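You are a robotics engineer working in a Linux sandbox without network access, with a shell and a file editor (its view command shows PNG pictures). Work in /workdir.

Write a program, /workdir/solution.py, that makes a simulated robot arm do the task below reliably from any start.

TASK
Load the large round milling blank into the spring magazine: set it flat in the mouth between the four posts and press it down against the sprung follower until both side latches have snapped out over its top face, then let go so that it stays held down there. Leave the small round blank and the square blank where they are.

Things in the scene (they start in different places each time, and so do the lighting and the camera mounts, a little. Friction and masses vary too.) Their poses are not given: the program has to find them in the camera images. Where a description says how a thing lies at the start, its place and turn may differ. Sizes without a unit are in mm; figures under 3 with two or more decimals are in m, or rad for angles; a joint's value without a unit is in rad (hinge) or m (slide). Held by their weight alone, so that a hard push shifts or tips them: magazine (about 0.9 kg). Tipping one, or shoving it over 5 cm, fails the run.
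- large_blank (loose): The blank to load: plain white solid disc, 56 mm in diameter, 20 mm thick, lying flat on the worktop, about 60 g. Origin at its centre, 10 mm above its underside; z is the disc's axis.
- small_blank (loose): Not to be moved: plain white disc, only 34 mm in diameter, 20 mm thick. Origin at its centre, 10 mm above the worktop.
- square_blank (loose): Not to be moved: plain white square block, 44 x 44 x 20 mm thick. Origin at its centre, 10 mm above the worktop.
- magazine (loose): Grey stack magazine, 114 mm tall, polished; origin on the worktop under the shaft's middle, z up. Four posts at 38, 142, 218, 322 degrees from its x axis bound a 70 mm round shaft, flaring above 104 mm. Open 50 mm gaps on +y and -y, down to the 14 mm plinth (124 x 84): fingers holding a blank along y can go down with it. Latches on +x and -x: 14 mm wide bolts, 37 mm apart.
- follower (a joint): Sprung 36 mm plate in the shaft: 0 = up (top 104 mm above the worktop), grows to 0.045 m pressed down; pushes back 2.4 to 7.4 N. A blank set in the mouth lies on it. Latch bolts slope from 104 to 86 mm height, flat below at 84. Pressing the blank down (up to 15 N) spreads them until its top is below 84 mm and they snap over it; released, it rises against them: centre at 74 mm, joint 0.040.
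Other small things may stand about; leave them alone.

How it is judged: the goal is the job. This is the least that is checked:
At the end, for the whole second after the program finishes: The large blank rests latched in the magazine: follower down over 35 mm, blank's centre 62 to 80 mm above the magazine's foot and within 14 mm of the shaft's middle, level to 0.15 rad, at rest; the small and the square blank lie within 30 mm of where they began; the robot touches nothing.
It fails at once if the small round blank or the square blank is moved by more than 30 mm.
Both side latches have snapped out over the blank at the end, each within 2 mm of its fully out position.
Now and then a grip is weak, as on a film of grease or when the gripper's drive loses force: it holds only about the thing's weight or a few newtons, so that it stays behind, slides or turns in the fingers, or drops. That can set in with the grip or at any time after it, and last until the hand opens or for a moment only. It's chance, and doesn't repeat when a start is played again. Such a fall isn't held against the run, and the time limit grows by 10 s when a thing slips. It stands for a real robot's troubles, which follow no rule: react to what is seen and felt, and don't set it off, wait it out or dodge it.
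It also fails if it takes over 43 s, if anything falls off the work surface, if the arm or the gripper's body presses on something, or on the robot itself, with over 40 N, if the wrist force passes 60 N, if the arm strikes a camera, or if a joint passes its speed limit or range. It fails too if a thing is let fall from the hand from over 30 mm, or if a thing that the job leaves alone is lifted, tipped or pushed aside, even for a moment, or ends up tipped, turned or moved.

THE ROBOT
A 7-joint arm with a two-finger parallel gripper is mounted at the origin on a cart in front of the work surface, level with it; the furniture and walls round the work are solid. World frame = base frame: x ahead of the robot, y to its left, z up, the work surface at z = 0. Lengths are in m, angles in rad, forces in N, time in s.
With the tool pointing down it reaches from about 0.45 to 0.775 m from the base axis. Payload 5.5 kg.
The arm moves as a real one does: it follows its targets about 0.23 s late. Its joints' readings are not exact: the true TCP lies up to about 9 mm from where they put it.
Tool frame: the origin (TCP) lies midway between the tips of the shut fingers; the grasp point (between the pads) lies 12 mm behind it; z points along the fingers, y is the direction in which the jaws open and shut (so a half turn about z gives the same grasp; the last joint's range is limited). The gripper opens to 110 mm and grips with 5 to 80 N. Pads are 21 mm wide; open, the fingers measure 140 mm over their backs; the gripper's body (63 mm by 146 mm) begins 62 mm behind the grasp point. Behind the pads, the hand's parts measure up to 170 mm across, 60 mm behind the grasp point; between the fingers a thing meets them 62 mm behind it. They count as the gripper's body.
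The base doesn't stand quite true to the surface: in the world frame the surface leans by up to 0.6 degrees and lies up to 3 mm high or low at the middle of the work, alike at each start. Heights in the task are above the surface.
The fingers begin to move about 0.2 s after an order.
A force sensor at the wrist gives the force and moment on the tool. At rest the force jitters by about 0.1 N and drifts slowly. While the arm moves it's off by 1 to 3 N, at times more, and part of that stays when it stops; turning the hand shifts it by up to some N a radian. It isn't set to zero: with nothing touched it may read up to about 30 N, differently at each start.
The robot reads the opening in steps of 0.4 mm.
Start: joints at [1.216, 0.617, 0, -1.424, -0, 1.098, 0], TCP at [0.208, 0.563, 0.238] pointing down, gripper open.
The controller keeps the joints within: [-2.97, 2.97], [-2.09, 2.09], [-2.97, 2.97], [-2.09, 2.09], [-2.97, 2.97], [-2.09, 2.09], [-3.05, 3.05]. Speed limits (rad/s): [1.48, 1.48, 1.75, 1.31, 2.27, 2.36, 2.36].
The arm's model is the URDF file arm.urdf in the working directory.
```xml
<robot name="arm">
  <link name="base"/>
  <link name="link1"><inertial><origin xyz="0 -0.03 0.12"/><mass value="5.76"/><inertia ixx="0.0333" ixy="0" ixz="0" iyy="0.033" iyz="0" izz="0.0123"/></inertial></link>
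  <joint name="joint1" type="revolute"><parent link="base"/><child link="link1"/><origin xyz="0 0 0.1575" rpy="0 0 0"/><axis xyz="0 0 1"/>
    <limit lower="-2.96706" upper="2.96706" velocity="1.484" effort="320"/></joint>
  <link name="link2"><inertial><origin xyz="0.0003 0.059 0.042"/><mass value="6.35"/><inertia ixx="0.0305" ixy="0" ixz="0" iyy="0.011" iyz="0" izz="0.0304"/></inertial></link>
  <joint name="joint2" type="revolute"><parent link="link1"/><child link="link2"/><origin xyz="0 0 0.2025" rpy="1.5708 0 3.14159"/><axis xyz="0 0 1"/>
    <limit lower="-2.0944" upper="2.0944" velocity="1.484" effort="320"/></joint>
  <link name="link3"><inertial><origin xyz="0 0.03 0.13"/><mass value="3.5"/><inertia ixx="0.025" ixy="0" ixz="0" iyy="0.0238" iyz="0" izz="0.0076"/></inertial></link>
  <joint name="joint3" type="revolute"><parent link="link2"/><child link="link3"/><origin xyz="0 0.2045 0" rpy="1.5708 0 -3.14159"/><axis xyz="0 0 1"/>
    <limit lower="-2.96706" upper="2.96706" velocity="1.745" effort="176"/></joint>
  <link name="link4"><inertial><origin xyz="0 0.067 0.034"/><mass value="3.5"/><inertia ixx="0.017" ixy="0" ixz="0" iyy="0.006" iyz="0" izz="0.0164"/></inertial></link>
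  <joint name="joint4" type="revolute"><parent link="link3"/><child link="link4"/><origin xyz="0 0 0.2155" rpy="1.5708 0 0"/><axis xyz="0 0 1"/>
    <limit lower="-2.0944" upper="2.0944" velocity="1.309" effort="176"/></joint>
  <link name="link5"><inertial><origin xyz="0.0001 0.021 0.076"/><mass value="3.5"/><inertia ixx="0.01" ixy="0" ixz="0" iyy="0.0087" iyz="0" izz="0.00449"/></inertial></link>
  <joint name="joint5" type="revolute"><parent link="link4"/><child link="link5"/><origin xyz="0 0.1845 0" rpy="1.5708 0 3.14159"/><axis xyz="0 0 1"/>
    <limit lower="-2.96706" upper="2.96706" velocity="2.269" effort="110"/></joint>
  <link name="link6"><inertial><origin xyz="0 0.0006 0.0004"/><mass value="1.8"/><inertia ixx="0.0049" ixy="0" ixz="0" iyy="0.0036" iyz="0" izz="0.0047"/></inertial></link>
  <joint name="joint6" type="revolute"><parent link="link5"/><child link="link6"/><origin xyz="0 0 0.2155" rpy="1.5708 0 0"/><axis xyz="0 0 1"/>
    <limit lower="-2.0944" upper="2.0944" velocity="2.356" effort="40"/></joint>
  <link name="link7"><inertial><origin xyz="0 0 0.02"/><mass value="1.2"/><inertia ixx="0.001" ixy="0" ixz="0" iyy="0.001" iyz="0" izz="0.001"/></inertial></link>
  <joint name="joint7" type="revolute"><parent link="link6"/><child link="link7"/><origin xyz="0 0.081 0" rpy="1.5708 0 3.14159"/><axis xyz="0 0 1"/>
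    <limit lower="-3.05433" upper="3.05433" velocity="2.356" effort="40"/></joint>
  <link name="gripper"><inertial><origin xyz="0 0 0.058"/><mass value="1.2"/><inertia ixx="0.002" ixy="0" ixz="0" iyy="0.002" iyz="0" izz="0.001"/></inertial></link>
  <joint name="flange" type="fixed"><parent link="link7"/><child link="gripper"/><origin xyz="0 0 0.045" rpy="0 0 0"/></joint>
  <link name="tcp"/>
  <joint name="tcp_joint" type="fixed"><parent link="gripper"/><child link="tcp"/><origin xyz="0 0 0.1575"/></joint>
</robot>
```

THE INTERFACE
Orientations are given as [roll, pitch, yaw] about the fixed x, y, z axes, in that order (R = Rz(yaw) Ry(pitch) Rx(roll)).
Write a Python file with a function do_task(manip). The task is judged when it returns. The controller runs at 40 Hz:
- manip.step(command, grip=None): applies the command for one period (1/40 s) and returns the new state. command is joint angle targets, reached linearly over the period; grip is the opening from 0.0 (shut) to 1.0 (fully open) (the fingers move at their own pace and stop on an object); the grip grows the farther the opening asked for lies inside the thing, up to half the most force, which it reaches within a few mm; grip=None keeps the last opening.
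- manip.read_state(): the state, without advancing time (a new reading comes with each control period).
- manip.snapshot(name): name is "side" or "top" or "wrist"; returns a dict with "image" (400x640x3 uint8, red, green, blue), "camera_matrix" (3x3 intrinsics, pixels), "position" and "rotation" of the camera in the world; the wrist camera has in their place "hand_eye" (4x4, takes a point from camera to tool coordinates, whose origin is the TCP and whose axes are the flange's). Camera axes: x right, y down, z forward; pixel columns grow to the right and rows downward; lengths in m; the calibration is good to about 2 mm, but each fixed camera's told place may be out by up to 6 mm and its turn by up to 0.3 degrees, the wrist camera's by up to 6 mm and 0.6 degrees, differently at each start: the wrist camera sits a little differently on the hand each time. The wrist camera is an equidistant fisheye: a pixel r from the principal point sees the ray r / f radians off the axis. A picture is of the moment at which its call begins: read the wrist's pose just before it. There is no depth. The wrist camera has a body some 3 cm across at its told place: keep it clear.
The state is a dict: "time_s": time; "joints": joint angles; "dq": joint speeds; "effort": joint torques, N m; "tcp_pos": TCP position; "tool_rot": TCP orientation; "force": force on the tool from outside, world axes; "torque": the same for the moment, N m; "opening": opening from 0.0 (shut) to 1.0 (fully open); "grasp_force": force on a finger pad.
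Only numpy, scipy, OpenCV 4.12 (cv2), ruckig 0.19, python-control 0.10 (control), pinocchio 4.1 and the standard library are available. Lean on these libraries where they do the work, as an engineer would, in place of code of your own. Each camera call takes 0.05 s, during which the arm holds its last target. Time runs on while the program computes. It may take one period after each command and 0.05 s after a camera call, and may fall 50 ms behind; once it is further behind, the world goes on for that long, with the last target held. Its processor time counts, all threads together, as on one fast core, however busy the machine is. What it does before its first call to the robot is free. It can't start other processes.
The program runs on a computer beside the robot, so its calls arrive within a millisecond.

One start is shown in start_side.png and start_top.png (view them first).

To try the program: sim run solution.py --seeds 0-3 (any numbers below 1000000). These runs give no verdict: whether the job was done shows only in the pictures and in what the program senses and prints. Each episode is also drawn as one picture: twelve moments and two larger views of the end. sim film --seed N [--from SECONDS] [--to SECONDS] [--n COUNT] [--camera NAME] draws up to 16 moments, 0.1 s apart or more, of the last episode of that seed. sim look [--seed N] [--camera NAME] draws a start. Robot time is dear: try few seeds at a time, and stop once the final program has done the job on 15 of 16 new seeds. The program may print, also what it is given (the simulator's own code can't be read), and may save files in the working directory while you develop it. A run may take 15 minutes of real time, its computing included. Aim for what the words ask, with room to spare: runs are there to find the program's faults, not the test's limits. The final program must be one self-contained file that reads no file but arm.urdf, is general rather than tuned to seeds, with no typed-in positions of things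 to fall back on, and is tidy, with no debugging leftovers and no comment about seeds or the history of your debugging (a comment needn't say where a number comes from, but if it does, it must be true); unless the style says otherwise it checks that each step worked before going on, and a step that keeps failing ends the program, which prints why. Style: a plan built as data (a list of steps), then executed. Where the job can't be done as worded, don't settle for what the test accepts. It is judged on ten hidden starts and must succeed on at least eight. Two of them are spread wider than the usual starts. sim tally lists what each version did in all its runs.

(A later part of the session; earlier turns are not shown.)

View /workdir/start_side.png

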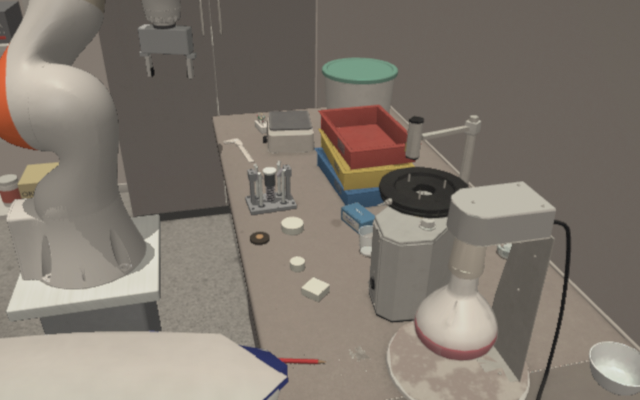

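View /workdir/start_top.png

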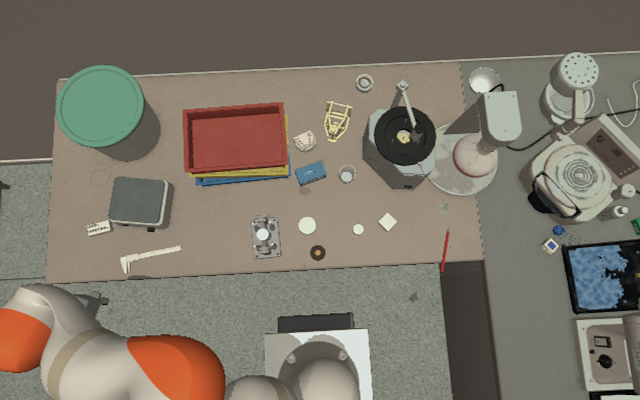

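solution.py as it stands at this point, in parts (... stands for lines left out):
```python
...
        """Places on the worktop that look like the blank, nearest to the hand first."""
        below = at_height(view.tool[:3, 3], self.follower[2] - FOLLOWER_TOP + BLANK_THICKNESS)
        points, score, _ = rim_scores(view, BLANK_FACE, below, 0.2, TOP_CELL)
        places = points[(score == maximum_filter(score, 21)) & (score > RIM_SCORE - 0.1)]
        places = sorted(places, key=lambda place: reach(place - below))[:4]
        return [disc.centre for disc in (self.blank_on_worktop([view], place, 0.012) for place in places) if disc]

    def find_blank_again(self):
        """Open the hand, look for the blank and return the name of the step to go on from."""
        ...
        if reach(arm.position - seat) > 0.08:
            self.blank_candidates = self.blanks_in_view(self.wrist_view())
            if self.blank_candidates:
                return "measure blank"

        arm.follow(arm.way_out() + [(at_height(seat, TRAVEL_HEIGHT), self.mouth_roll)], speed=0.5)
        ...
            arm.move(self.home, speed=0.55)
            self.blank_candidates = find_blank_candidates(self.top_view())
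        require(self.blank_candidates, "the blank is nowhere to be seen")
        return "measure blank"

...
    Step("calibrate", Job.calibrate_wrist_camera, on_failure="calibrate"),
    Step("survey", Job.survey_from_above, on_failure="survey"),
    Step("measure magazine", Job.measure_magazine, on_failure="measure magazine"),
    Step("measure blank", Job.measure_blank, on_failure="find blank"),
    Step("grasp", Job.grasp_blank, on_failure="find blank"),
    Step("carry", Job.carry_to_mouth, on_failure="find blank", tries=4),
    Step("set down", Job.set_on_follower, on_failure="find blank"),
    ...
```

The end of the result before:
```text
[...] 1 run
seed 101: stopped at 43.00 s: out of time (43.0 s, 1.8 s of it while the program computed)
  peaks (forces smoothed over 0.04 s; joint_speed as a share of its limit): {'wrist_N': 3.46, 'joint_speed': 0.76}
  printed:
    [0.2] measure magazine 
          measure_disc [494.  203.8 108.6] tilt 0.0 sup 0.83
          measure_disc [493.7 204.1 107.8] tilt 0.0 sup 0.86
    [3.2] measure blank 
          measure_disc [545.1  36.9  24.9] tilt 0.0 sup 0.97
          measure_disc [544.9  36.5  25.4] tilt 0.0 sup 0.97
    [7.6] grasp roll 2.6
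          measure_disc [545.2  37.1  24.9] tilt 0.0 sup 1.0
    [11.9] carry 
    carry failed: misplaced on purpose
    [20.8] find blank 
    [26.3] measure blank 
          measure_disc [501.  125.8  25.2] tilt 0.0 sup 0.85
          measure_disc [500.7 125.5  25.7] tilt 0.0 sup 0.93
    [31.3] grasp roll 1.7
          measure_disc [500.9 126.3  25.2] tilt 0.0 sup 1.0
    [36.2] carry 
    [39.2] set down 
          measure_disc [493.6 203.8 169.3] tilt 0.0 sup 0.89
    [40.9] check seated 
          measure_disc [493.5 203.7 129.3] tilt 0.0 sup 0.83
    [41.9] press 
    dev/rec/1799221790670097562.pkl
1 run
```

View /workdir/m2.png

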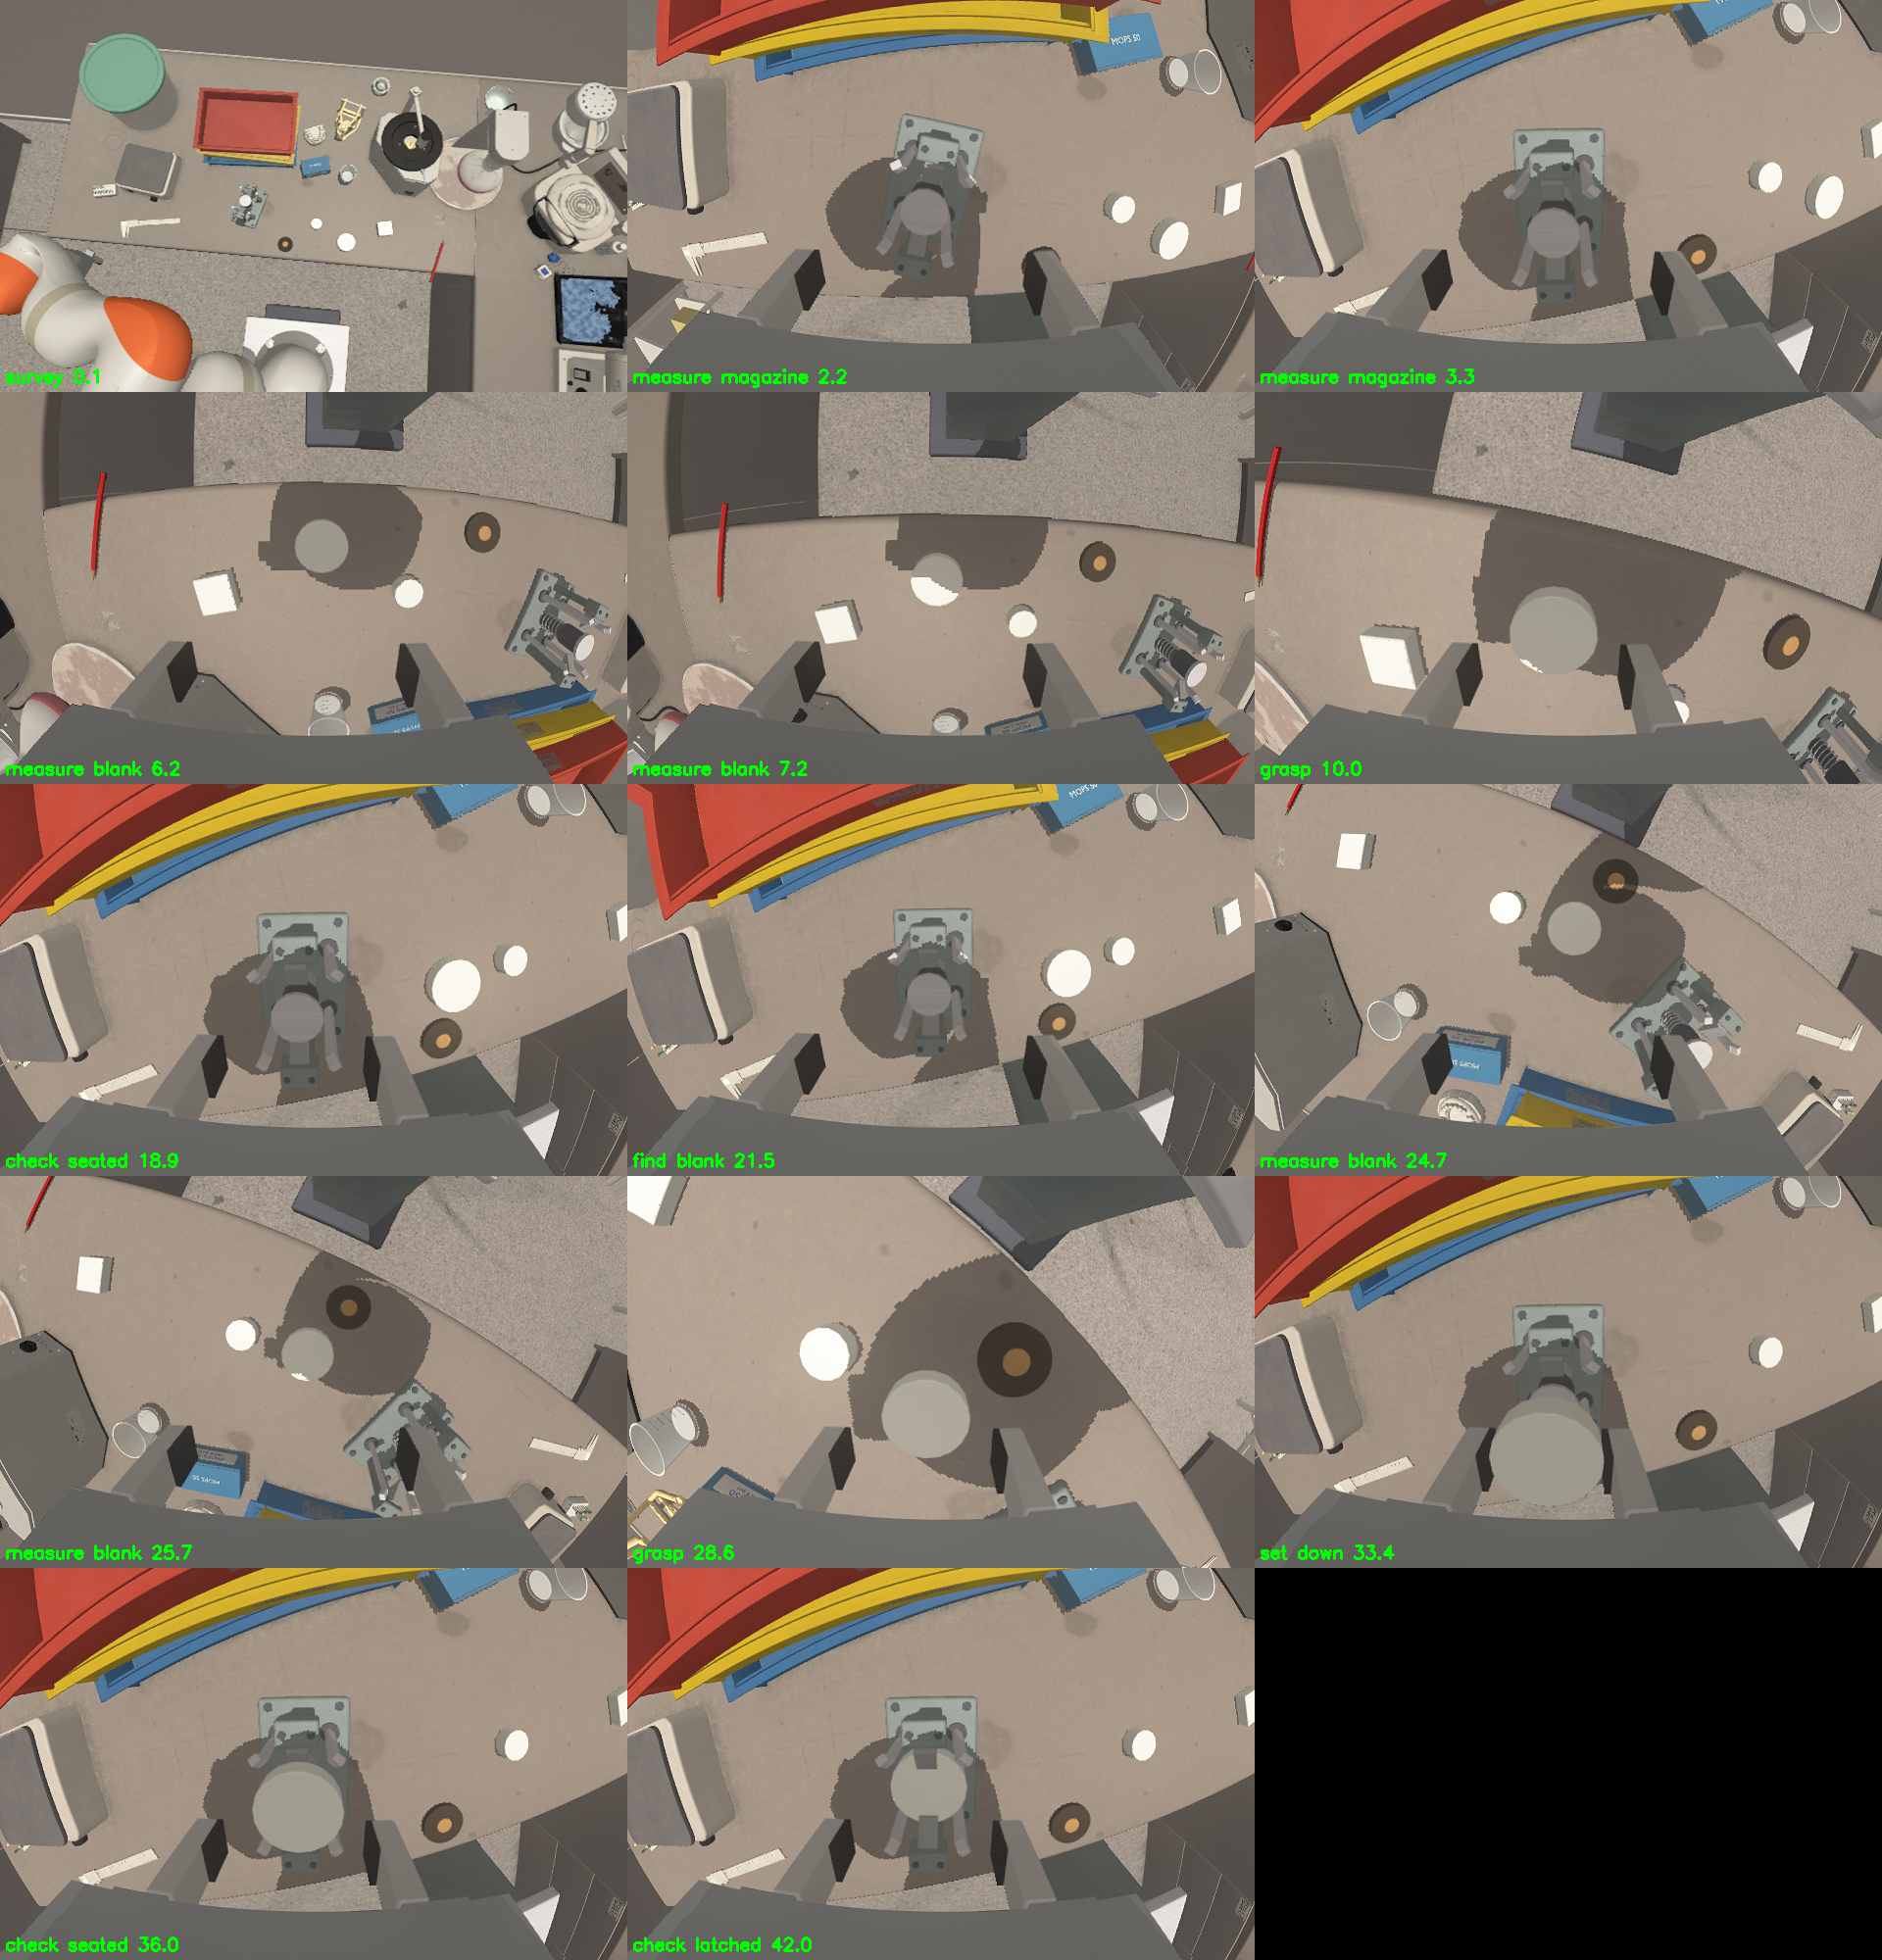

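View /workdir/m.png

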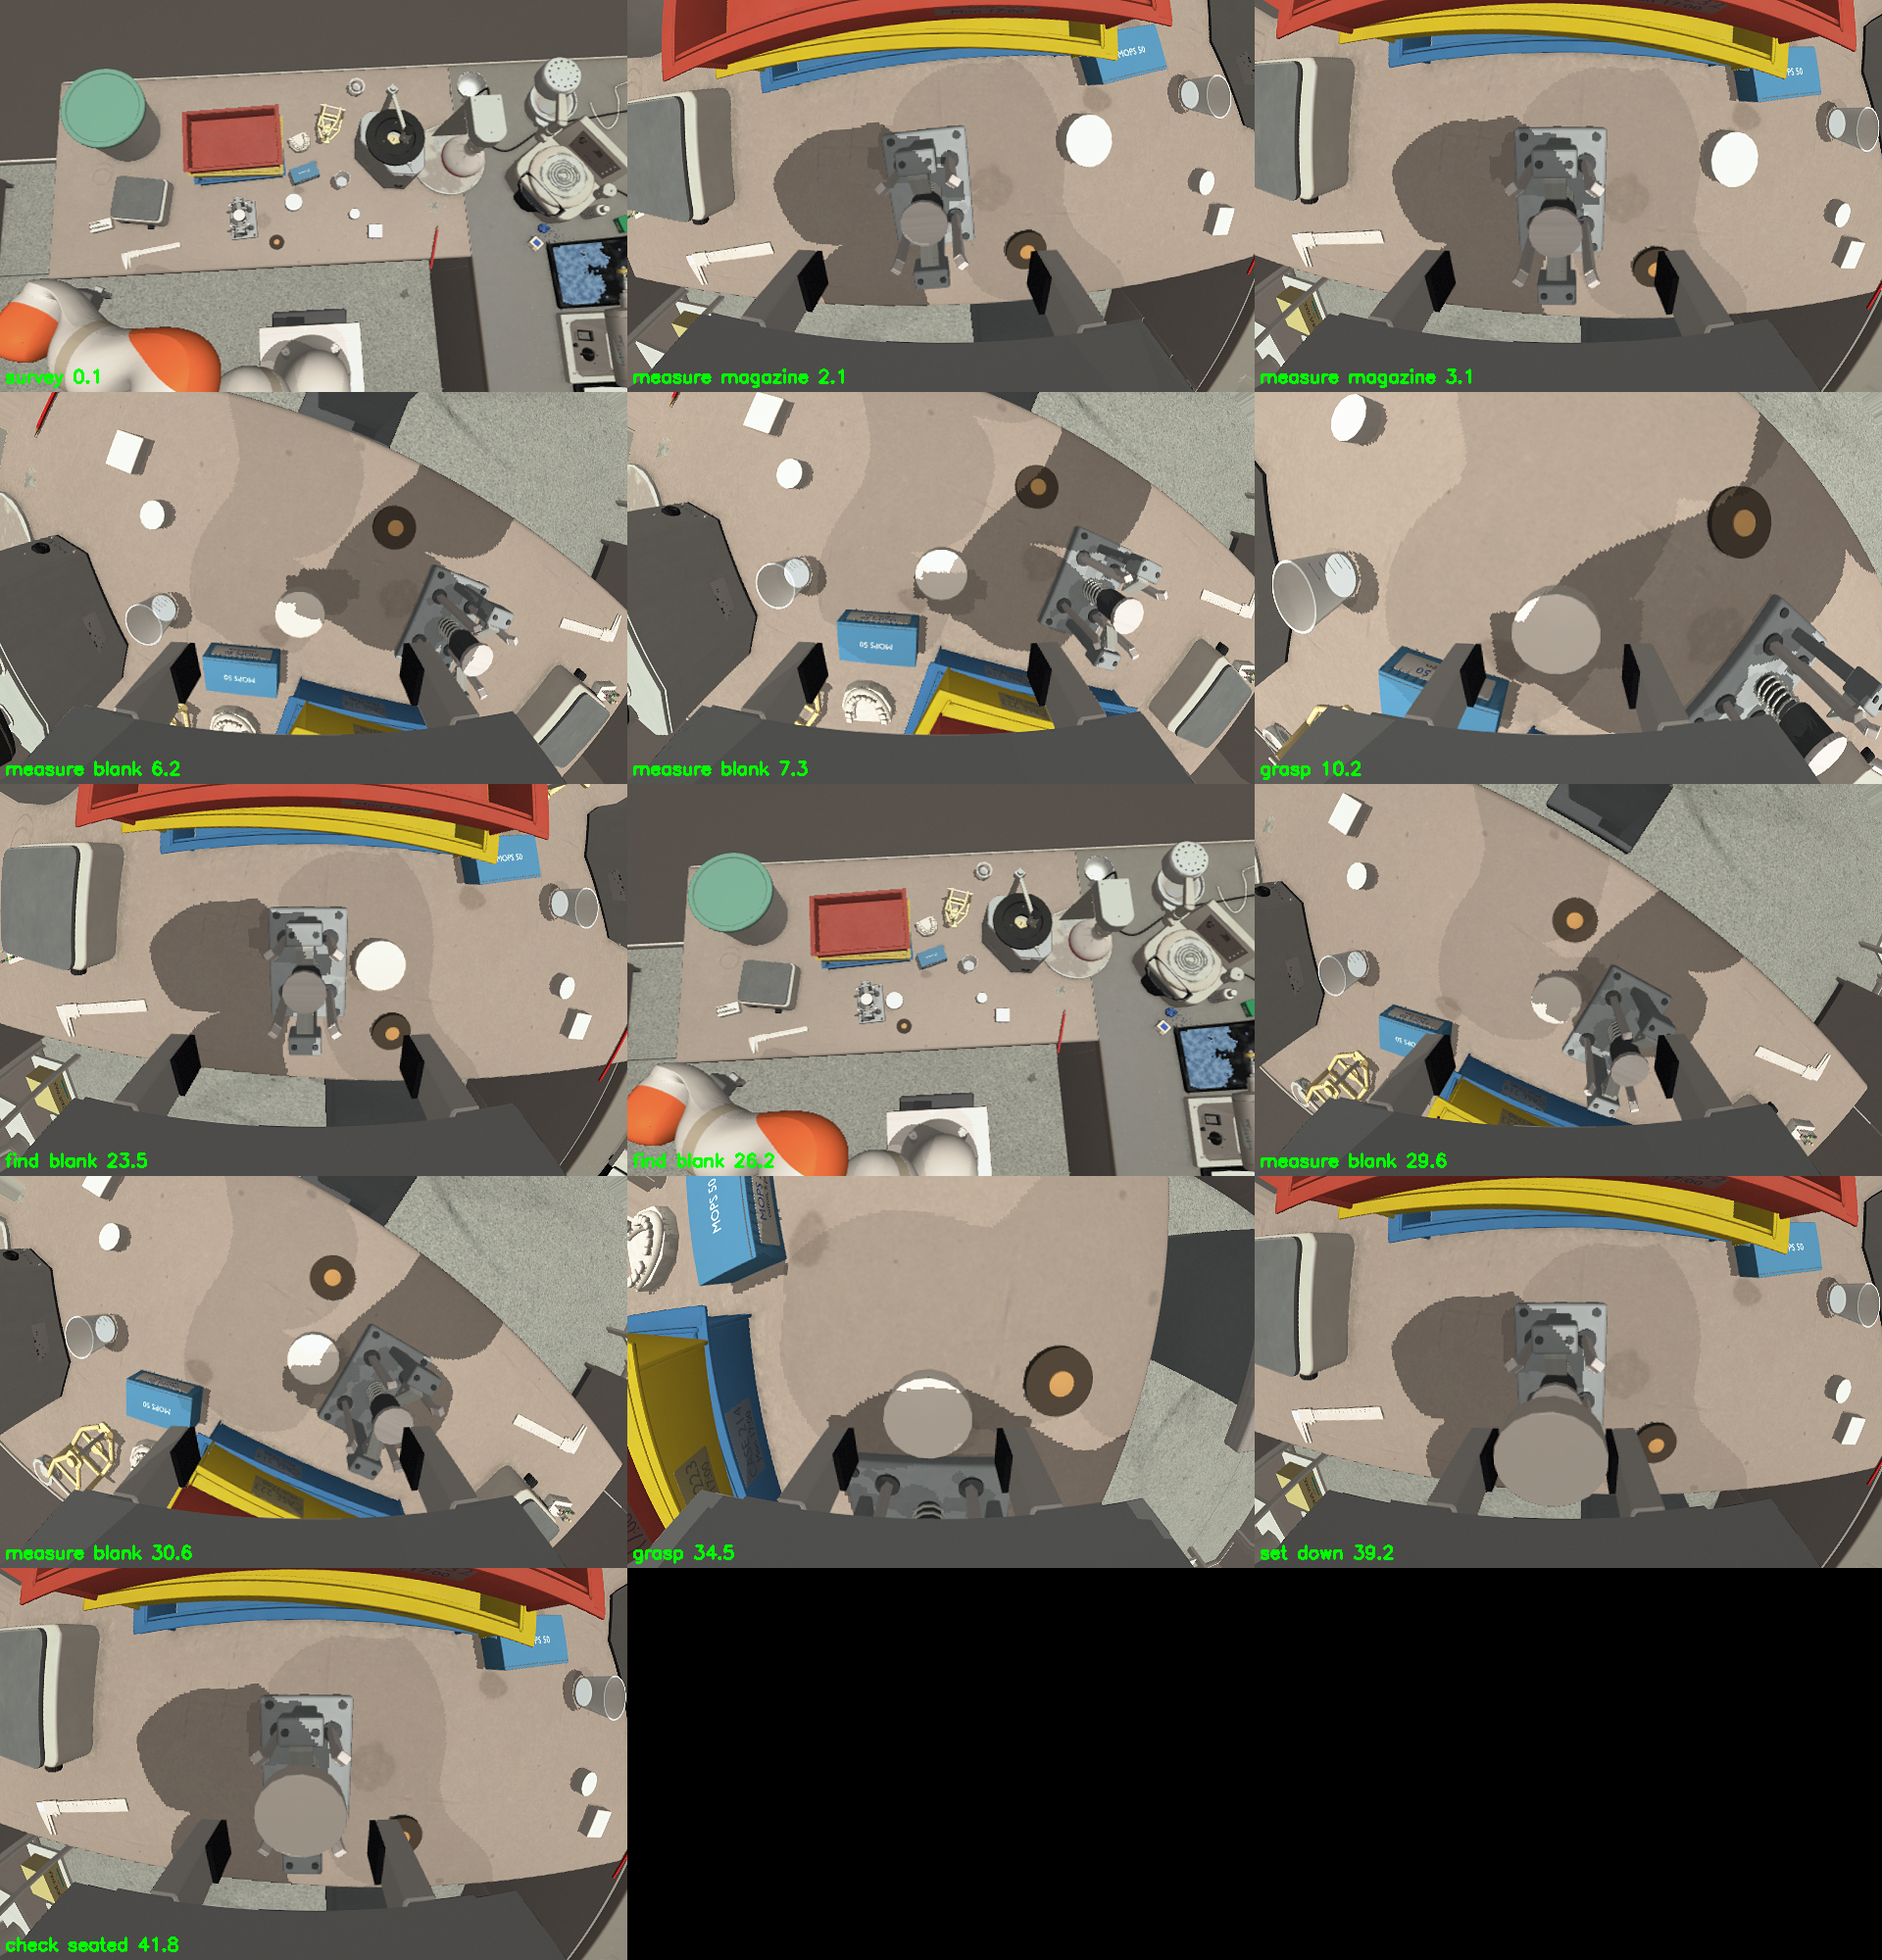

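```bash
cd /workdir; python3 - <<'E'
s=open('solution.py').read()
a='''        places = points[(score == maximum_filter(score, 21)) & (score > RIM_SCORE - 0.1)]
        places = sorted(places, key=lambda place: reach(place - below))[:4]
        return [disc.centre for disc in (self.blank_on_worktop([view], place, 0.012) for place in places) if disc]
'''
assert a in s
s=s.replace(a,'''        peaks = (score == maximum_filter(score, 21)) & (score > RIM_SCORE - 0.1)
        places = points[peaks][np.argsort(-score[peaks])[:4]]
        discs = [self.blank_on_worktop([view], place, 0.012) for place in places]
        return sorted((disc.centre for disc in discs if disc), key=lambda place: reach(place - below))
''')
open('solution.py','w').write(s)
E
cat > dev/o5.py <<'E'
import sys; sys.path.insert(0,'.')
from solution import *
import pickle,glob
for fn in sorted(glob.glob('dev/old/*')+glob.glob('dev/rec/*')):
    d=pickle.load(open(fn,'rb'))
    if d['follower'] is None: continue
    j=Job.__new__(Job);j.follower=d['follower'];o=[]
    P=[p for p in d['pics'] if p['name']=='wrist']
    for p in [P[1]]+[p for p in P if p['step']=='measure blank'][:1]+[p for p in P if p['step']=='find blank'][:1]:
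        t=pose_matrix(p['st']['tcp_pos'],p['st']['tool_rot']);o.append((p['step'][-6:],[(c*1e3).round().astype(int).tolist() for c in j.blanks_in_view(View(p,t@d['hand_eye'],t))]))
    print(fn[-12:],o)
E
python3 dev/o5.py; cat solution.py; python3 -m pyflakes solution.py; awk 'length>115' solution.py
```

```text
75224462.pkl [('gazine', [[453, 88, 25]]), (' blank', [[454, 89, 26], [386, 31, 26]])]
81643594.pkl [('gazine', [[392, 177, 39]]), (' blank', [[534, -220, 27], [629, -114, 24]])]
96454407.pkl [('gazine', [[380, 179, 21], [593, -62, 32]]), (' blank', [[602, -124, 26], [589, -47, 28]])]
58435267.pkl [('gazine', [[448, 128, 26], [330, 62, 20]]), (' blank', [[449, 129, 25]])]
24603279.pkl [('gazine', []), (' blank', [[512, -325, 25], [663, -98, 25]])]
91168223.pkl [('gazine', [[392, 232, 24]]), (' blank', [[583, -139, 24], [676, -110, 28]])]
03634175.pkl [('gazine', []), (' blank', [[520, -255, 25]]), (' blank', [])]
48005511.pkl [('gazine', []), (' blank', [[491, -116, 26], [642, -105, 24], [397, 84, 24]])]
22175072.pkl [('gazine', []), (' blank', [[455, -175, 26], [640, -88, 40]])]
23943001.pkl [('gazine', []), (' blank', [[512, -324, 26]])]
01780716.pkl [('gazine', []), (' blank', [[397, -149, 27]])]
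46830886.pkl [('gazine', []), (' blank', [[519, -254, 26]])]
75301326.pkl [('gazine', [[467, 213, 37], [546, 37, 26]]), (' blank', [[545, 37, 25], [637, -141, 25]])]
07874515.pkl [('gazine', []), (' blank', [[530, -235, 27], [591, -134, 22]])]
06848359.pkl [('gazine', [[427, 102, 43], [378, 180, 18], [593, -58, 32]]), (' blank', [[602, -124, 23], [606, -36, 29]])]
31077886.pkl [('gazine', []), (' blank', [[569, -57, 25], [656, -135, 18]])]
20089330.pkl [('gazine', []), (' blank', [[405, -125, 28]])]
09420919.pkl [('gazine', [[396, 73, 25]]), (' blank', [[465, -332, 27]]), (' blank', [[465, -332, 25]])]
78367018.pkl [('gazine', []), (' blank', [[405, -125, 28]]), (' blank', [[448, 49, 27]])]
70097562.pkl [('gazine', [[467, 213, 37], [546, 37, 26]]), (' blank', [[545, 37, 25], [638, -142, 25]]), (' blank', [[502, 126, 26]])]
"""Load the large round blank into the spring magazine.

The top camera says roughly where things are; the wrist camera, calibrated on
the finger pads, measures them. The blank is set on the follower, released and
pressed down with the shut fingertips. PLAN, at the end, lists the steps.
"""
from collections import deque
from dataclasses import dataclass
from typing import Callable

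import cv2
import numpy as np
import pinocchio as pin
from ruckig import InputParameter, Ruckig, Trajectory
from scipy.ndimage import (binary_dilation, binary_erosion, binary_opening, gaussian_filter1d,
                           map_coordinates, maximum_filter, white_tophat)
from scipy.optimize import least_squares
from scipy.spatial.transform import Rotation

cv2.setNumThreads(1)

# Robot
PERIOD = 1 / 40
BLEND = 0.3                 # seconds by which one leg of a move overlaps the next
STROKE = 0.110
PAD_WIDTH, PAD_THICKNESS, PAD_LENGTH = 0.021, 0.003, 0.0264
ROLL_LIMIT = 3.0
UPRIGHT_REACH = 0.418       # nearer than this the elbow is at its limit and the tool must lean
WRIST_TO_TCP = 0.2835
MAX_REACH = 0.775

# Things
BLANK_RADIUS, BLANK_THICKNESS = 0.028, 0.020
FOLLOWER_RADIUS, FOLLOWER_TOP = 0.018, 0.104
BLANK_FACE, FOLLOWER_FACE = 0.0275, 0.0177      # radii of the top faces as seen, inside their edges
PLINTH_LENGTH, PLINTH_WIDTH, PLINTH_TOP = 0.124, 0.084, 0.014
MAGAZINE_TOP = 0.114
SHAFT_PLAY = 0.007
LATCH_GAP = 0.037
LATCHED_DEPTH = 0.040

# Motion
TRAVEL_HEIGHT = 0.20
MOUTH_HEIGHT = 0.045        # fingertips above the follower's top when looking into the mouth
SWING_RADIUS = 0.50         # within this the hand can swing and turn clear of the bench's back
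TIP_CLEARANCE = 0.004
STEREO_BASE = 0.04
WIDE, READY, HOLD, SHUT = STROKE, 0.074, 0.038, 0.0
PRESS_DEPTH = 0.0425
BUMP_FORCE, PRESS_FORCE = 8.0, 22.0

TOP_CELL = 0.002
RIM_SCORE = 0.45
UP = np.array([0.0, 0.0, 1.0])


class StepFailed(Exception):
    """A step's check did not pass."""


def require(condition, reason):
    if not condition:
        raise StepFailed(reason)


def azimuth(point):
    return np.arctan2(point[1], point[0])


def direction(angle):
    return np.stack([np.cos(angle), np.sin(angle), np.zeros_like(angle)], -1)


def at_height(point, height):
    return np.r_[point[:2], height]


def reach(point):
    return np.hypot(point[..., 0], point[..., 1])


def within(point, radius):
    """The point, drawn in towards the base if it lies beyond `radius`."""
    return np.r_[point[:2] * min(1.0, radius / reach(point)), point[2]]


def pose_matrix(position, rpy):
    pose = np.eye(4)
    pose[:3, :3] = Rotation.from_euler("xyz", rpy).as_matrix()
    pose[:3, 3] = position
    return pose


def to_local(pose, points):
    return (points - pose[:3, 3]) @ pose[:3, :3]


# ---------------------------------------------------------------- motion

class Arm:
    """Moves the downward-pointing tool in (azimuth, radius, height, roll).

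    Roll is the last joint's angle: at 0 the wrist camera is on the side away
    from the base, and its heading in the world is azimuth - roll.
    """

    def __init__(self, manip):
        self.manip = manip
        self.model = pin.buildModelFromUrdf("arm.urdf")
        self.data = self.model.createData()
        self.tcp = self.model.getFrameId("tcp")
        self.state = manip.read_state()
        self.joints = np.array(self.state["joints"])
        self.grip = WIDE
        self.target = self._coordinates(self.position, self.joints[6])

    @property
    def position(self):
        return np.array(self.state["tcp_pos"])

    @property
    def opening(self):
        return self.state["opening"] * STROKE

    @property
    def aim(self):
        return self.target[1] * direction(self.target[0]) + self.target[2] * UP

    @property
    def roll(self):
        return self.target[3]

    @staticmethod
    def lean(radius):
        return np.arcsin(max(0.0, UPRIGHT_REACH - radius) / WRIST_TO_TCP)

    @staticmethod
    def _coordinates(point, roll):
        return np.array([azimuth(point), reach(point), point[2], np.clip(roll, -ROLL_LIMIT, ROLL_LIMIT)])

    def _inverse_kinematics(self):
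        angle, radius, _, roll = self.target
        rotation = (pin.rpy.rpyToMatrix(0.0, self.lean(radius), angle)
                    @ pin.rpy.rpyToMatrix(np.pi, 0.0, -np.pi - roll))
        goal = pin.SE3(rotation, self.aim)
        joints, free = self.joints.copy(), [0, 1, 3, 4, 5, 6]
        for _ in range(20):
            pin.framesForwardKinematics(self.model, self.data, joints)
            error = pin.log6(self.data.oMf[self.tcp].actInv(goal)).vector
            if np.linalg.norm(error) < 1e-6:
                return joints
            jacobian = pin.computeFrameJacobian(self.model, self.data, joints, self.tcp)
            joints[free] += np.linalg.solve(jacobian[:, free], error)
        raise StepFailed("the target is out of reach")

    def tick(self):
        self.joints = self._inverse_kinematics()
        self.state = self.manip.step(self.joints, self.grip / STROKE)

    def wait(self, seconds):
        for _ in range(round(seconds / PERIOD)):
            self.tick()

    def set_grip(self, opening, seconds=0.0):
        self.grip = opening
        self.wait(seconds)

    def follow(self, waypoints, speed=0.3, settle=True, stop=lambda: False):
        """Pass (point, roll) waypoints with rounded corners; False if `stop` cut the move short."""
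        origin = previous = self.target
        legs, end = [], 0.0
        for point, roll in waypoints:
            goal = self._coordinates(point, roll)
            request = InputParameter(4)
            request.target_position = goal - previous
            request.max_velocity = [min(speed / goal[1], 1.0), min(speed, 0.2), min(speed, 0.25), 1.8]
            request.max_acceleration = [2.0, 0.8, 0.8, 5.0]
            request.max_jerk = [12.0, 6.0, 6.0, 30.0]
            leg = Trajectory(4)
            Ruckig(4).calculate(request, leg)
            start = max(0.0, end - min(BLEND, leg.duration / 2))
            legs.append((start, leg))
            previous, end = goal, start + leg.duration
        for t in np.arange(PERIOD, end + (1.0 if settle else PERIOD), PERIOD):
            self.target = origin + np.sum([leg.at_time(np.clip(t - start, 0, leg.duration))[0]
                                           for start, leg in legs], axis=0)
            self.tick()
            if stop():
                return False
            if t > end and np.abs(self.state["joints"] - self.joints).max() < 0.002:
                break
        return True

    def move(self, point, roll=None, **options):
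        return self.follow([(point, self.roll if roll is None else roll)], **options)

    def rise_to(self, height, **options):
        return self.move(at_height(self.aim, height), **options)

    def way_out(self):
        """Waypoints straight up to the travel height, then straight in to the swing radius."""
        above = at_height(self.aim, TRAVEL_HEIGHT)
        return [(above, self.roll), (within(above, SWING_RADIUS), self.roll)]

    def force_guard(self, limit):
        """A test that is true once the force has changed by `limit` from now, for two readings."""
        resting = np.array(self.state["force"])
        recent = deque([0.0], maxlen=2)

        def exceeded():
            recent.append(np.linalg.norm(self.state["force"] - resting))
            return min(recent) > limit
        return exceeded

    def descend(self, point, speed, guard, settle=True):
        """Guarded move; on contact it gives way at once and returns False."""
        if self.move(point, speed=speed, settle=settle, stop=guard):
            return True
        self.target = self._coordinates(self.position + 0.001 * UP, self.roll)
        self.wait(0.2)
        return False


# ---------------------------------------------------------------- vision

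class View:
    """A picture and the camera's pose; `tool` is the tool's pose for the wrist fisheye."""

    def __init__(self, shot, pose, tool=None):
        self.image = shot["image"]
        self.colour = cv2.GaussianBlur(self.image.astype(np.float32), (0, 0), 0.6)
        self.matrix = np.array(shot["camera_matrix"])
        self.pose, self.tool = pose, tool

    def project(self, points, pose=None):
        local = to_local(self.pose if pose is None else pose, points)
        if self.tool is None:
            scale = 1 / local[..., 2]
        else:
            off_axis = np.hypot(local[..., 0], local[..., 1]) + 1e-12
            scale = np.arctan2(off_axis, local[..., 2]) / off_axis
        return local[..., :2] * scale[..., None] * self.matrix[0, 0] + self.matrix[:2, 2]

    def colour_at(self, pixels):
        return np.stack([map_coordinates(channel, [pixels[..., 1], pixels[..., 0]], order=1, mode="nearest")
                         for channel in np.moveaxis(self.colour, 2, 0)], -1)

    def resample(self, points):
        """The picture at a two-dimensional array of world points."""
        return cv2.remap(self.image, self.project(points).astype(np.float32), None, cv2.INTER_LINEAR,
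                         borderMode=cv2.BORDER_REPLICATE)


def log_colour(colour):
    """Colour on a scale whose differences do not depend on how bright the light is."""
    return np.log(colour.astype(np.float32) + 10)


def outward_normals(loops):
    tangent = np.roll(loops, -1, -2) - np.roll(loops, 1, -2)
    normal = tangent[..., ::-1] * [1, -1] / np.linalg.norm(tangent, axis=-1, keepdims=True)
    outward = (normal * (loops - loops.mean(-2, keepdims=True))).sum(-1, keepdims=True)
    return normal * np.sign(outward)


def fit_outline(views, outline, start, prior, sigma):
    """Fit closed outlines, one in each view, to the edges beside them, of either sign.

    outline(x) gives their pixels. Returns x and the share of the outline that lies on an edge.
    """
    x = np.array(start, float)
    for window in (4.0, 2.5, 2.0):
        loops = outline(x)
        normals = outward_normals(loops)
        offsets = np.arange(-window - 1, window + 1.01, 0.125)
        lines = loops[:, :, None] + normals[:, :, None] * offsets[:, None]
        profiles = np.array([view.colour_at(line) for view, line in zip(views, lines)])
        slopes = np.linalg.norm(gaussian_filter1d(profiles, 3, axis=2, order=1), axis=3) / 0.125
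        slopes, offsets = slopes[..., 8:-8], offsets[8:-8]
        edges = loops + normals * offsets[slopes.argmax(-1)][..., None]
        seen = slopes.max(-1) > 4.0

        def misses(x):
            return ((outline(x) - edges) * normals).sum(-1)[seen]

        def residuals(x):
            miss = misses(x) / 0.4
            cauchy = np.sign(miss) * np.sqrt(np.log1p(miss ** 2))    # stray edges count little
            return np.r_[cauchy, (x - prior) / sigma]

        x = least_squares(residuals, x, x_scale=sigma, ftol=1e-4, max_nfev=20).x
    return x, (np.abs(misses(x)) < 0.8).sum() / seen.size


def shifted_mount(hand_eye, change):
    mount = hand_eye.copy()
    mount[:3, 3] += change[:3]
    mount[:3, :3] = Rotation.from_rotvec(change[3:]).as_matrix() @ hand_eye[:3, :3]
    return mount


def calibrate_on_pads(view, opening):
    """The hand-eye transform that lays the pads' outlines on the black pads.

    The view's pose is the told hand-eye, so points are in tool coordinates.
    """
    loops = []
    for side in (-1, 1):
        corners = np.array([[x, side * (opening / 2 + y), z] for x in (-PAD_WIDTH / 2, PAD_WIDTH / 2)
                            for y in (0, PAD_THICKNESS) for z in (-PAD_LENGTH, 0)])
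        hull = cv2.convexHull(view.project(corners).astype(np.float32), returnPoints=False)[:, 0]
        ring = corners[np.r_[hull, hull[0]]]
        along = np.r_[0, np.linalg.norm(np.diff(view.project(ring), axis=0), axis=1).cumsum()]
        stations = np.linspace(0, along[-1], 60, endpoint=False)
        loops.append(np.stack([np.interp(stations, along, axis) for axis in ring.T], -1))
    loops = np.array(loops)

    shifts = np.mgrid[-6:7, -6:7, -6:7].reshape(3, -1).T * 0.0015
    pixels = view.project(loops[:, ::2] - shifts[:, None, None])
    across = 2.5 * outward_normals(view.project(loops))[:, ::2]
    contrast = (log_colour(view.colour_at(pixels + across)) - log_colour(view.colour_at(pixels - across))).mean(-1)
    start = np.r_[shifts[np.clip(contrast, -1, 1).mean((1, 2)).argmax()], 0, 0, 0]
    change, support = fit_outline([view, view], lambda x: view.project(loops, shifted_mount(view.pose, x)),
                                  start, np.zeros(6), np.repeat([0.004, 0.004], 3))
    return shifted_mount(view.pose, change), support


def tilt_matrix(tilt):
    return Rotation.from_rotvec([tilt[0], tilt[1], 0.0]).as_matrix()


def rim_scores(view, radius, centre, span, cell, tilt=(0.0, 0.0)):
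    """On a plane round `centre`: how well edges follow a circle of this radius about each point.

    Only the edges' direction counts, since a white disc in shadow can be darker than what lies
    behind it. Returns the points, their scores (at most 1) and the plane's log colour.
    """
    count = np.ceil((np.broadcast_to(span, 2) + radius) / cell).astype(int) + 3
    local = np.mgrid[-count[0]:count[0] + 1, -count[1]:count[1] + 1].transpose(1, 2, 0) * cell
< truncated lines 360-561 >
...  tall = (np.abs(y) < 0.016) | ((np.abs(x) < 0.045) & (np.abs(y) < 0.036))
    height = np.where(tall, MAGAZINE_TOP, PLINTH_TOP) - FOLLOWER_TOP
    return follower + np.c_[x, y, height] @ Rotation.from_euler("z", yaw).as_matrix().T


# The hand from above while grasping, x towards the camera, y along the jaws, mirrored in y:
# (centre, half size, underside's height, clearance wanted). The camera is given extra room
# below, as stereo sees only the lower part of a tall thing.
HAND_PARTS = [
    ((0.0, READY / 2 + 0.0075), (0.011, 0.0075), 0.0, 0.015),
    ((0.0, READY / 2 + 0.011), (0.013, 0.011), 0.030, 0.015),
    ((0.0, 0.0), (0.032, 0.085), 0.074, 0.025),
    ((0.08, 0.0), (0.018, 0.028), 0.085, 0.030),
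]


def crowding(cloud, blank, headings):
    """For each camera heading, how far the hand at the blank lacks the clearance it wants."""
    strays = 8
    things = cloud - (blank - BLANK_THICKNESS * UP)
    things = np.r_[things[np.hypot(things[:, 0], things[:, 1]) < 0.14], np.ones((strays + 1, 3))]
    costs = np.zeros(len(headings))
    for i, heading in enumerate(headings):
        local = np.c_[things @ direction(heading), np.abs(things @ direction(heading + np.pi / 2))]
        for centre, half, underside, wanted in HAND_PARTS:
            gaps = np.c_[np.abs(local - centre) - half, underside - things[:, 2]]
            clearance = np.linalg.norm(np.maximum(gaps, 0), axis=1) + np.minimum(gaps.max(1), 0)
            costs[i] += max(0.0, 1 - np.partition(clearance, strays)[strays] / wanted) ** 2
    return costs


# ---------------------------------------------------------------- steps

class Job:
    """What the steps have found out so far, and the steps themselves."""

    def __init__(self, manip):
        self.manip = manip
        self.arm = Arm(manip)
        self.home = self.arm.position
        self.hand_eye = None
        self.top = None             # the top view from before the arm came into it
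        self.follower_guess = None
        self.blank_candidates = []
        self.follower = None        # centre of the follower's top face when up
        self.yaw = None             # of the magazine's x axis
        self.blank = None           # centre of the blank's top face
        self.grasp_roll = None
        self.blocked_rolls = []
        self.press_depth = PRESS_DEPTH

    def top_view(self):
        shot = self.manip.snapshot("top")
        return View(shot, pose_matrix(shot["position"], shot["rotation"]))

    def wrist_view(self):
        state = self.manip.read_state()
        tool = pose_matrix(state["tcp_pos"], state["tool_rot"])
        return View(self.manip.snapshot("wrist"), tool @ self.hand_eye, tool)

    def lost_blank(self):
        return self.arm.opening < HOLD + 0.004

    @property
    def mouth_roll(self):
        """The roll that puts the fingers in the magazine's open gaps."""
        return azimuth(self.follower) - self.yaw

    def go_over_mouth(self, **options):
        return self.arm.move(self.follower + MOUTH_HEIGHT * UP, self.mouth_roll, **options)

    def calibrate_wrist_camera(self):
        shot = self.manip.snapshot("wrist")
        view = View(shot, np.array(shot["hand_eye"]), np.eye(4))
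        self.hand_eye, support = calibrate_on_pads(view, self.arm.opening)
        require(support > 0.5, "the finger pads were not found in the wrist picture")

    def survey_from_above(self):
        self.top = self.top_view()
        self.follower_guess = find_follower(self.top)
        self.blank_candidates = find_blank_candidates(self.top)
        require(self.follower_guess is not None, "no magazine in the top picture")
        require(self.blank_candidates, "no large blank in the top picture")

    def measure_magazine(self):
        guess = self.follower_guess
        # Each try turns the hand a little further, which moves its shadow.
        self.arm.move(at_height(guess, TRAVEL_HEIGHT - 0.02), self.arm.roll + 0.4, speed=0.55)
        first = self.wrist_view()
        disc = measure_disc([first], FOLLOWER_FACE, guess, 0.03)
        require(disc, "no follower where the top camera suggested one")
        self.yaw, score = measure_magazine_yaw(first, disc.centre)
        require(score > 0.55, "no plinth under the disc taken for the follower")
        self.follower = disc.centre
        self.go_over_mouth()
        closer = measure_disc([self.wrist_view(), first], FOLLOWER_FACE, self.follower, 0.008)
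        self.follower = (closer or disc).centre
        self.top.pose[:3, 3] += self.follower - guess       # brings the top view in line with the arm

    def blank_on_worktop(self, views, guess, span):
        """The blank near `guess`, lying flat or leaning on something low, or None."""
        guess = at_height(guess, self.follower[2] - FOLLOWER_TOP + BLANK_THICKNESS)
        disc = measure_disc(views, BLANK_FACE, guess, span)
        if not disc or abs(disc.centre[2] - guess[2]) > 0.009:
            disc = measure_disc(views, BLANK_FACE, guess, span, (0.006, 0.018), tilts_about(0.0, np.pi / 2))
        return disc if disc and -0.009 < disc.centre[2] - guess[2] < 0.025 else None

    def look_at_candidate(self, guess):
        """Take two views side by side over `guess`; returns them and the blank in them, if any."""
        arm = self.arm
        # The camera is turned towards the base, where nothing stands, by way of the side
        # facing away from the magazine.
        side = np.sign(arm.roll if abs(arm.roll) > 1.5 else azimuth(self.follower) - azimuth(guess))
        hover = at_height(guess, TRAVEL_HEIGHT)
        shift = STEREO_BASE if reach(hover) < UPRIGHT_REACH + STEREO_BASE else -STEREO_BASE
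        aside = hover + shift * direction(azimuth(guess))
        arm.set_grip(WIDE)
        arm.follow(arm.way_out() + [(within(aside, SWING_RADIUS), 2.8 * side)], speed=0.5)
        first = self.wrist_view()
        disc = self.blank_on_worktop([first], guess, 0.03)
        if not disc:
            return None, None
        if reach(aside) > SWING_RADIUS + 0.015:
            arm.move(aside)
            first = self.wrist_view()
        arm.move(hover)
        views = [self.wrist_view(), first]
        return views, self.blank_on_worktop(views, disc.centre, 0.012)

    def measure_blank(self):
        """Confirm the blank in stereo and choose the grasp's roll for room round it."""
        views = disc = None
        while self.blank_candidates and not disc:
            views, disc = self.look_at_candidate(self.blank_candidates.pop(0))
        require(disc, "no large blank where one was expected")
        self.blank = disc.centre

        matched, small, bulky = obstacle_clouds(self.top, views, self.blank)
        bulky = bulky[reach(bulky - self.follower) > 0.11]      # the magazine's true shape is known
        rolls = np.linspace(-ROLL_LIMIT, ROLL_LIMIT, 61)
        cost = sum(crowding(cloud, self.blank, azimuth(self.blank) - rolls)
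                   for cloud in (matched, small, bulky, magazine_cloud(self.follower, self.yaw)))
        cost += 0.2 * np.abs(np.abs(rolls) - 2.6) + 0.2 * (rolls * self.arm.roll < 0)
        for blocked in self.blocked_rolls:
            cost += 3.0 * (np.abs(rolls - blocked) < 0.4)
        self.grasp_roll = rolls[cost.argmin()]

    def grasp_blank(self):
        arm = self.arm
        arm.set_grip(READY)
        hover = at_height(self.blank, TRAVEL_HEIGHT)
        detour = []
        if self.grasp_roll * arm.roll < 0:      # the camera has to pass the outer side
            detour = arm.way_out() + [(within(hover, SWING_RADIUS), self.grasp_roll)]
        arm.follow(detour + [(hover, self.grasp_roll)])
        clear = arm.descend(self.blank + 0.03 * UP, 0.18, arm.force_guard(BUMP_FORCE))
        if clear:
            disc = measure_disc([self.wrist_view()], BLANK_FACE, self.blank, 0.008)
            if disc and abs(disc.centre[2] - self.blank[2]) < 0.006:
                self.blank = disc.centre
            dip = arm.lean(reach(self.blank)) * abs(np.sin(arm.roll)) * (READY / 2 + 0.015)
            tips = self.blank + (TIP_CLEARANCE + dip - BLANK_THICKNESS) * UP
            clear = arm.descend(tips, 0.06, arm.force_guard(BUMP_FORCE))
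        if not clear and arm.position[2] > self.blank[2] - BLANK_THICKNESS / 2:
            self.blocked_rolls.append(self.grasp_roll)
            raise StepFailed("the hand touched something on the way down")
        arm.set_grip(HOLD, 0.45)
        require(abs(arm.opening - 2 * BLANK_RADIUS) < 0.005, "the fingers did not close on the blank")

    def carry_to_mouth(self):
        path = self.arm.way_out() + [(self.follower + MOUTH_HEIGHT * UP, self.mouth_roll)]
        require(self.arm.follow(path, speed=0.35, stop=self.lost_blank), "the blank slipped out")

    def set_on_follower(self):
        """See how the blank sits in the fingers, and set it down on the shaft's axis."""
        arm = self.arm
        view = self.wrist_view()
        expected = view.tool[:3, 3] + (BLANK_THICKNESS - TIP_CLEARANCE) * UP
        held = (measure_disc([view], BLANK_FACE, expected, 0.008, (0.0, -0.006, -0.012))
                or measure_disc([view], BLANK_FACE, expected, 0.012, (0.0, -0.006, -0.012),
                                tilts_about(self.yaw + np.pi / 2)))
        offset = (held.centre if held else expected) - view.tool[:3, 3]
        seat = self.follower + (BLANK_THICKNESS - 0.001) * UP - offset
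        bumped = arm.force_guard(BUMP_FORCE)
        arm.descend(seat, 0.06, lambda: bumped() or self.lost_blank())
        arm.set_grip(READY, 0.45)
        require(arm.opening > 2 * BLANK_RADIUS + 0.008, "the fingers did not open")

    def check_seated(self):
        self.go_over_mouth()
        expected = self.follower + BLANK_THICKNESS * UP
        disc = measure_disc([self.wrist_view()], BLANK_FACE, expected, 0.012)
        require(disc and is_seated(disc, expected), "the blank is not lying flat on the follower")
        self.blank = (disc.centre + expected) / 2

    def press_down(self):
        """Press on the shaft's axis with the shut fingertips, which fit between the latches."""
        arm = self.arm
        top = at_height(self.follower, self.blank[2])
        arm.set_grip(SHUT, 0.55)
        require(arm.opening < 0.01, "the fingers did not shut")
        guard = arm.force_guard(PRESS_FORCE)
        if (arm.descend(top + 0.003 * UP, 0.1, guard, settle=False)
                and arm.descend(top - (LATCHED_DEPTH - 0.002) * UP, 0.022, guard, settle=False)):
            arm.descend(top - self.press_depth * UP, 0.008, guard)
        arm.wait(0.2)
        arm.rise_to(top[2] - LATCHED_DEPTH + 0.003, speed=0.02, settle=False)
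        arm.rise_to(top[2] + 0.008, speed=0.08, settle=False)
        arm.set_grip(READY)
        self.go_over_mouth()
        self.press_depth += 0.0015      # a further press, if one is needed, goes deeper

    def check_latched(self):
        view = self.wrist_view()
        expected = self.blank - LATCHED_DEPTH * UP
        disc = measure_disc([view], BLANK_FACE, expected, 0.008, min_support=0.4)     # the bolts hide part
        require(disc and abs(disc.centre[2] - expected[2]) < 0.008, "the blank did not stay down")
        contrasts = latch_tip_contrast(view, at_height(self.follower, expected[2] + 0.001), self.yaw)
        require(min(contrasts) > 0.05, "a latch is not fully out")

    def blanks_in_view(self, view):
        """Places on the worktop that look like the blank, nearest to the hand first."""
        below = at_height(view.tool[:3, 3], self.follower[2] - FOLLOWER_TOP + BLANK_THICKNESS)
        points, score, _ = rim_scores(view, BLANK_FACE, below, 0.2, TOP_CELL)
        peaks = (score == maximum_filter(score, 21)) & (score > RIM_SCORE - 0.1)
        places = points[peaks][np.argsort(-score[peaks])[:4]]
        discs = [self.blank_on_worktop([view], place, 0.012) for place in places]
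        return sorted((disc.centre for disc in discs if disc), key=lambda place: reach(place - below))

    def find_blank_again(self):
        """Open the hand, look for the blank and return the name of the step to go on from."""
        arm = self.arm
        arm.set_grip(READY, 0.3)
        arm.rise_to(TRAVEL_HEIGHT, settle=False)
        arm.set_grip(WIDE, 0.5)
        seat = self.follower + BLANK_THICKNESS * UP
        if reach(arm.position - seat) > 0.08:
            self.blank_candidates = self.blanks_in_view(self.wrist_view())
            if self.blank_candidates:
                return "measure blank"

        arm.follow(arm.way_out() + [(at_height(seat, TRAVEL_HEIGHT), self.mouth_roll)], speed=0.5)
        view = self.wrist_view()
        disc = measure_disc([view], BLANK_FACE, seat, 0.045, (0.0, 0.01), tilts_about(0.0, np.pi / 2))
        if disc and is_seated(disc, seat):
            return "check seated"
        if disc:
            self.blank, self.grasp_roll = disc.centre, self.mouth_roll
            return "grasp"

        self.blank_candidates = self.blanks_in_view(view)
        if not self.blank_candidates:
            arm.move(self.home, speed=0.55)
            self.blank_candidates = find_blank_candidates(self.top_view())
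        require(self.blank_candidates, "the blank is nowhere to be seen")
        return "measure blank"


# ---------------------------------------------------------------- plan

@dataclass
class Step:
    name: str
    action: Callable            # may return the name of the step to go on from
    on_failure: str             # the step to go on from if this one fails
    tries: int = 3


PLAN = [
    Step("calibrate", Job.calibrate_wrist_camera, on_failure="calibrate"),
    Step("survey", Job.survey_from_above, on_failure="survey"),
    Step("measure magazine", Job.measure_magazine, on_failure="measure magazine"),
    Step("measure blank", Job.measure_blank, on_failure="find blank"),
    Step("grasp", Job.grasp_blank, on_failure="find blank"),
    Step("carry", Job.carry_to_mouth, on_failure="find blank", tries=4),
    Step("set down", Job.set_on_follower, on_failure="find blank"),
    Step("check seated", Job.check_seated, on_failure="find blank"),
    Step("press", Job.press_down, on_failure="press"),
    Step("check latched", Job.check_latched, on_failure="press", tries=2),
]
RECOVERY = [Step("find blank", Job.find_blank_again, on_failure="find blank", tries=2)]


def do_task(manip):
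    job = Job(manip)
    steps = {step.name: step for step in PLAN + RECOVERY}
    following = {step.name: after.name for step, after in zip(PLAN, PLAN[1:])}
    failures = dict.fromkeys(steps, 0)
    name = PLAN[0].name
    while name:
        step = steps[name]
        try:
            name = step.action(job) or following.get(name)
        except StepFailed as reason:
            failures[name] += 1
            print(f"{name} failed: {reason}")
            if failures[name] >= step.tries:
                print(f"Giving up: {name} failed {step.tries} times.")
                return
            name = step.on_failure
    print("The blank is latched in the magazine.")
```

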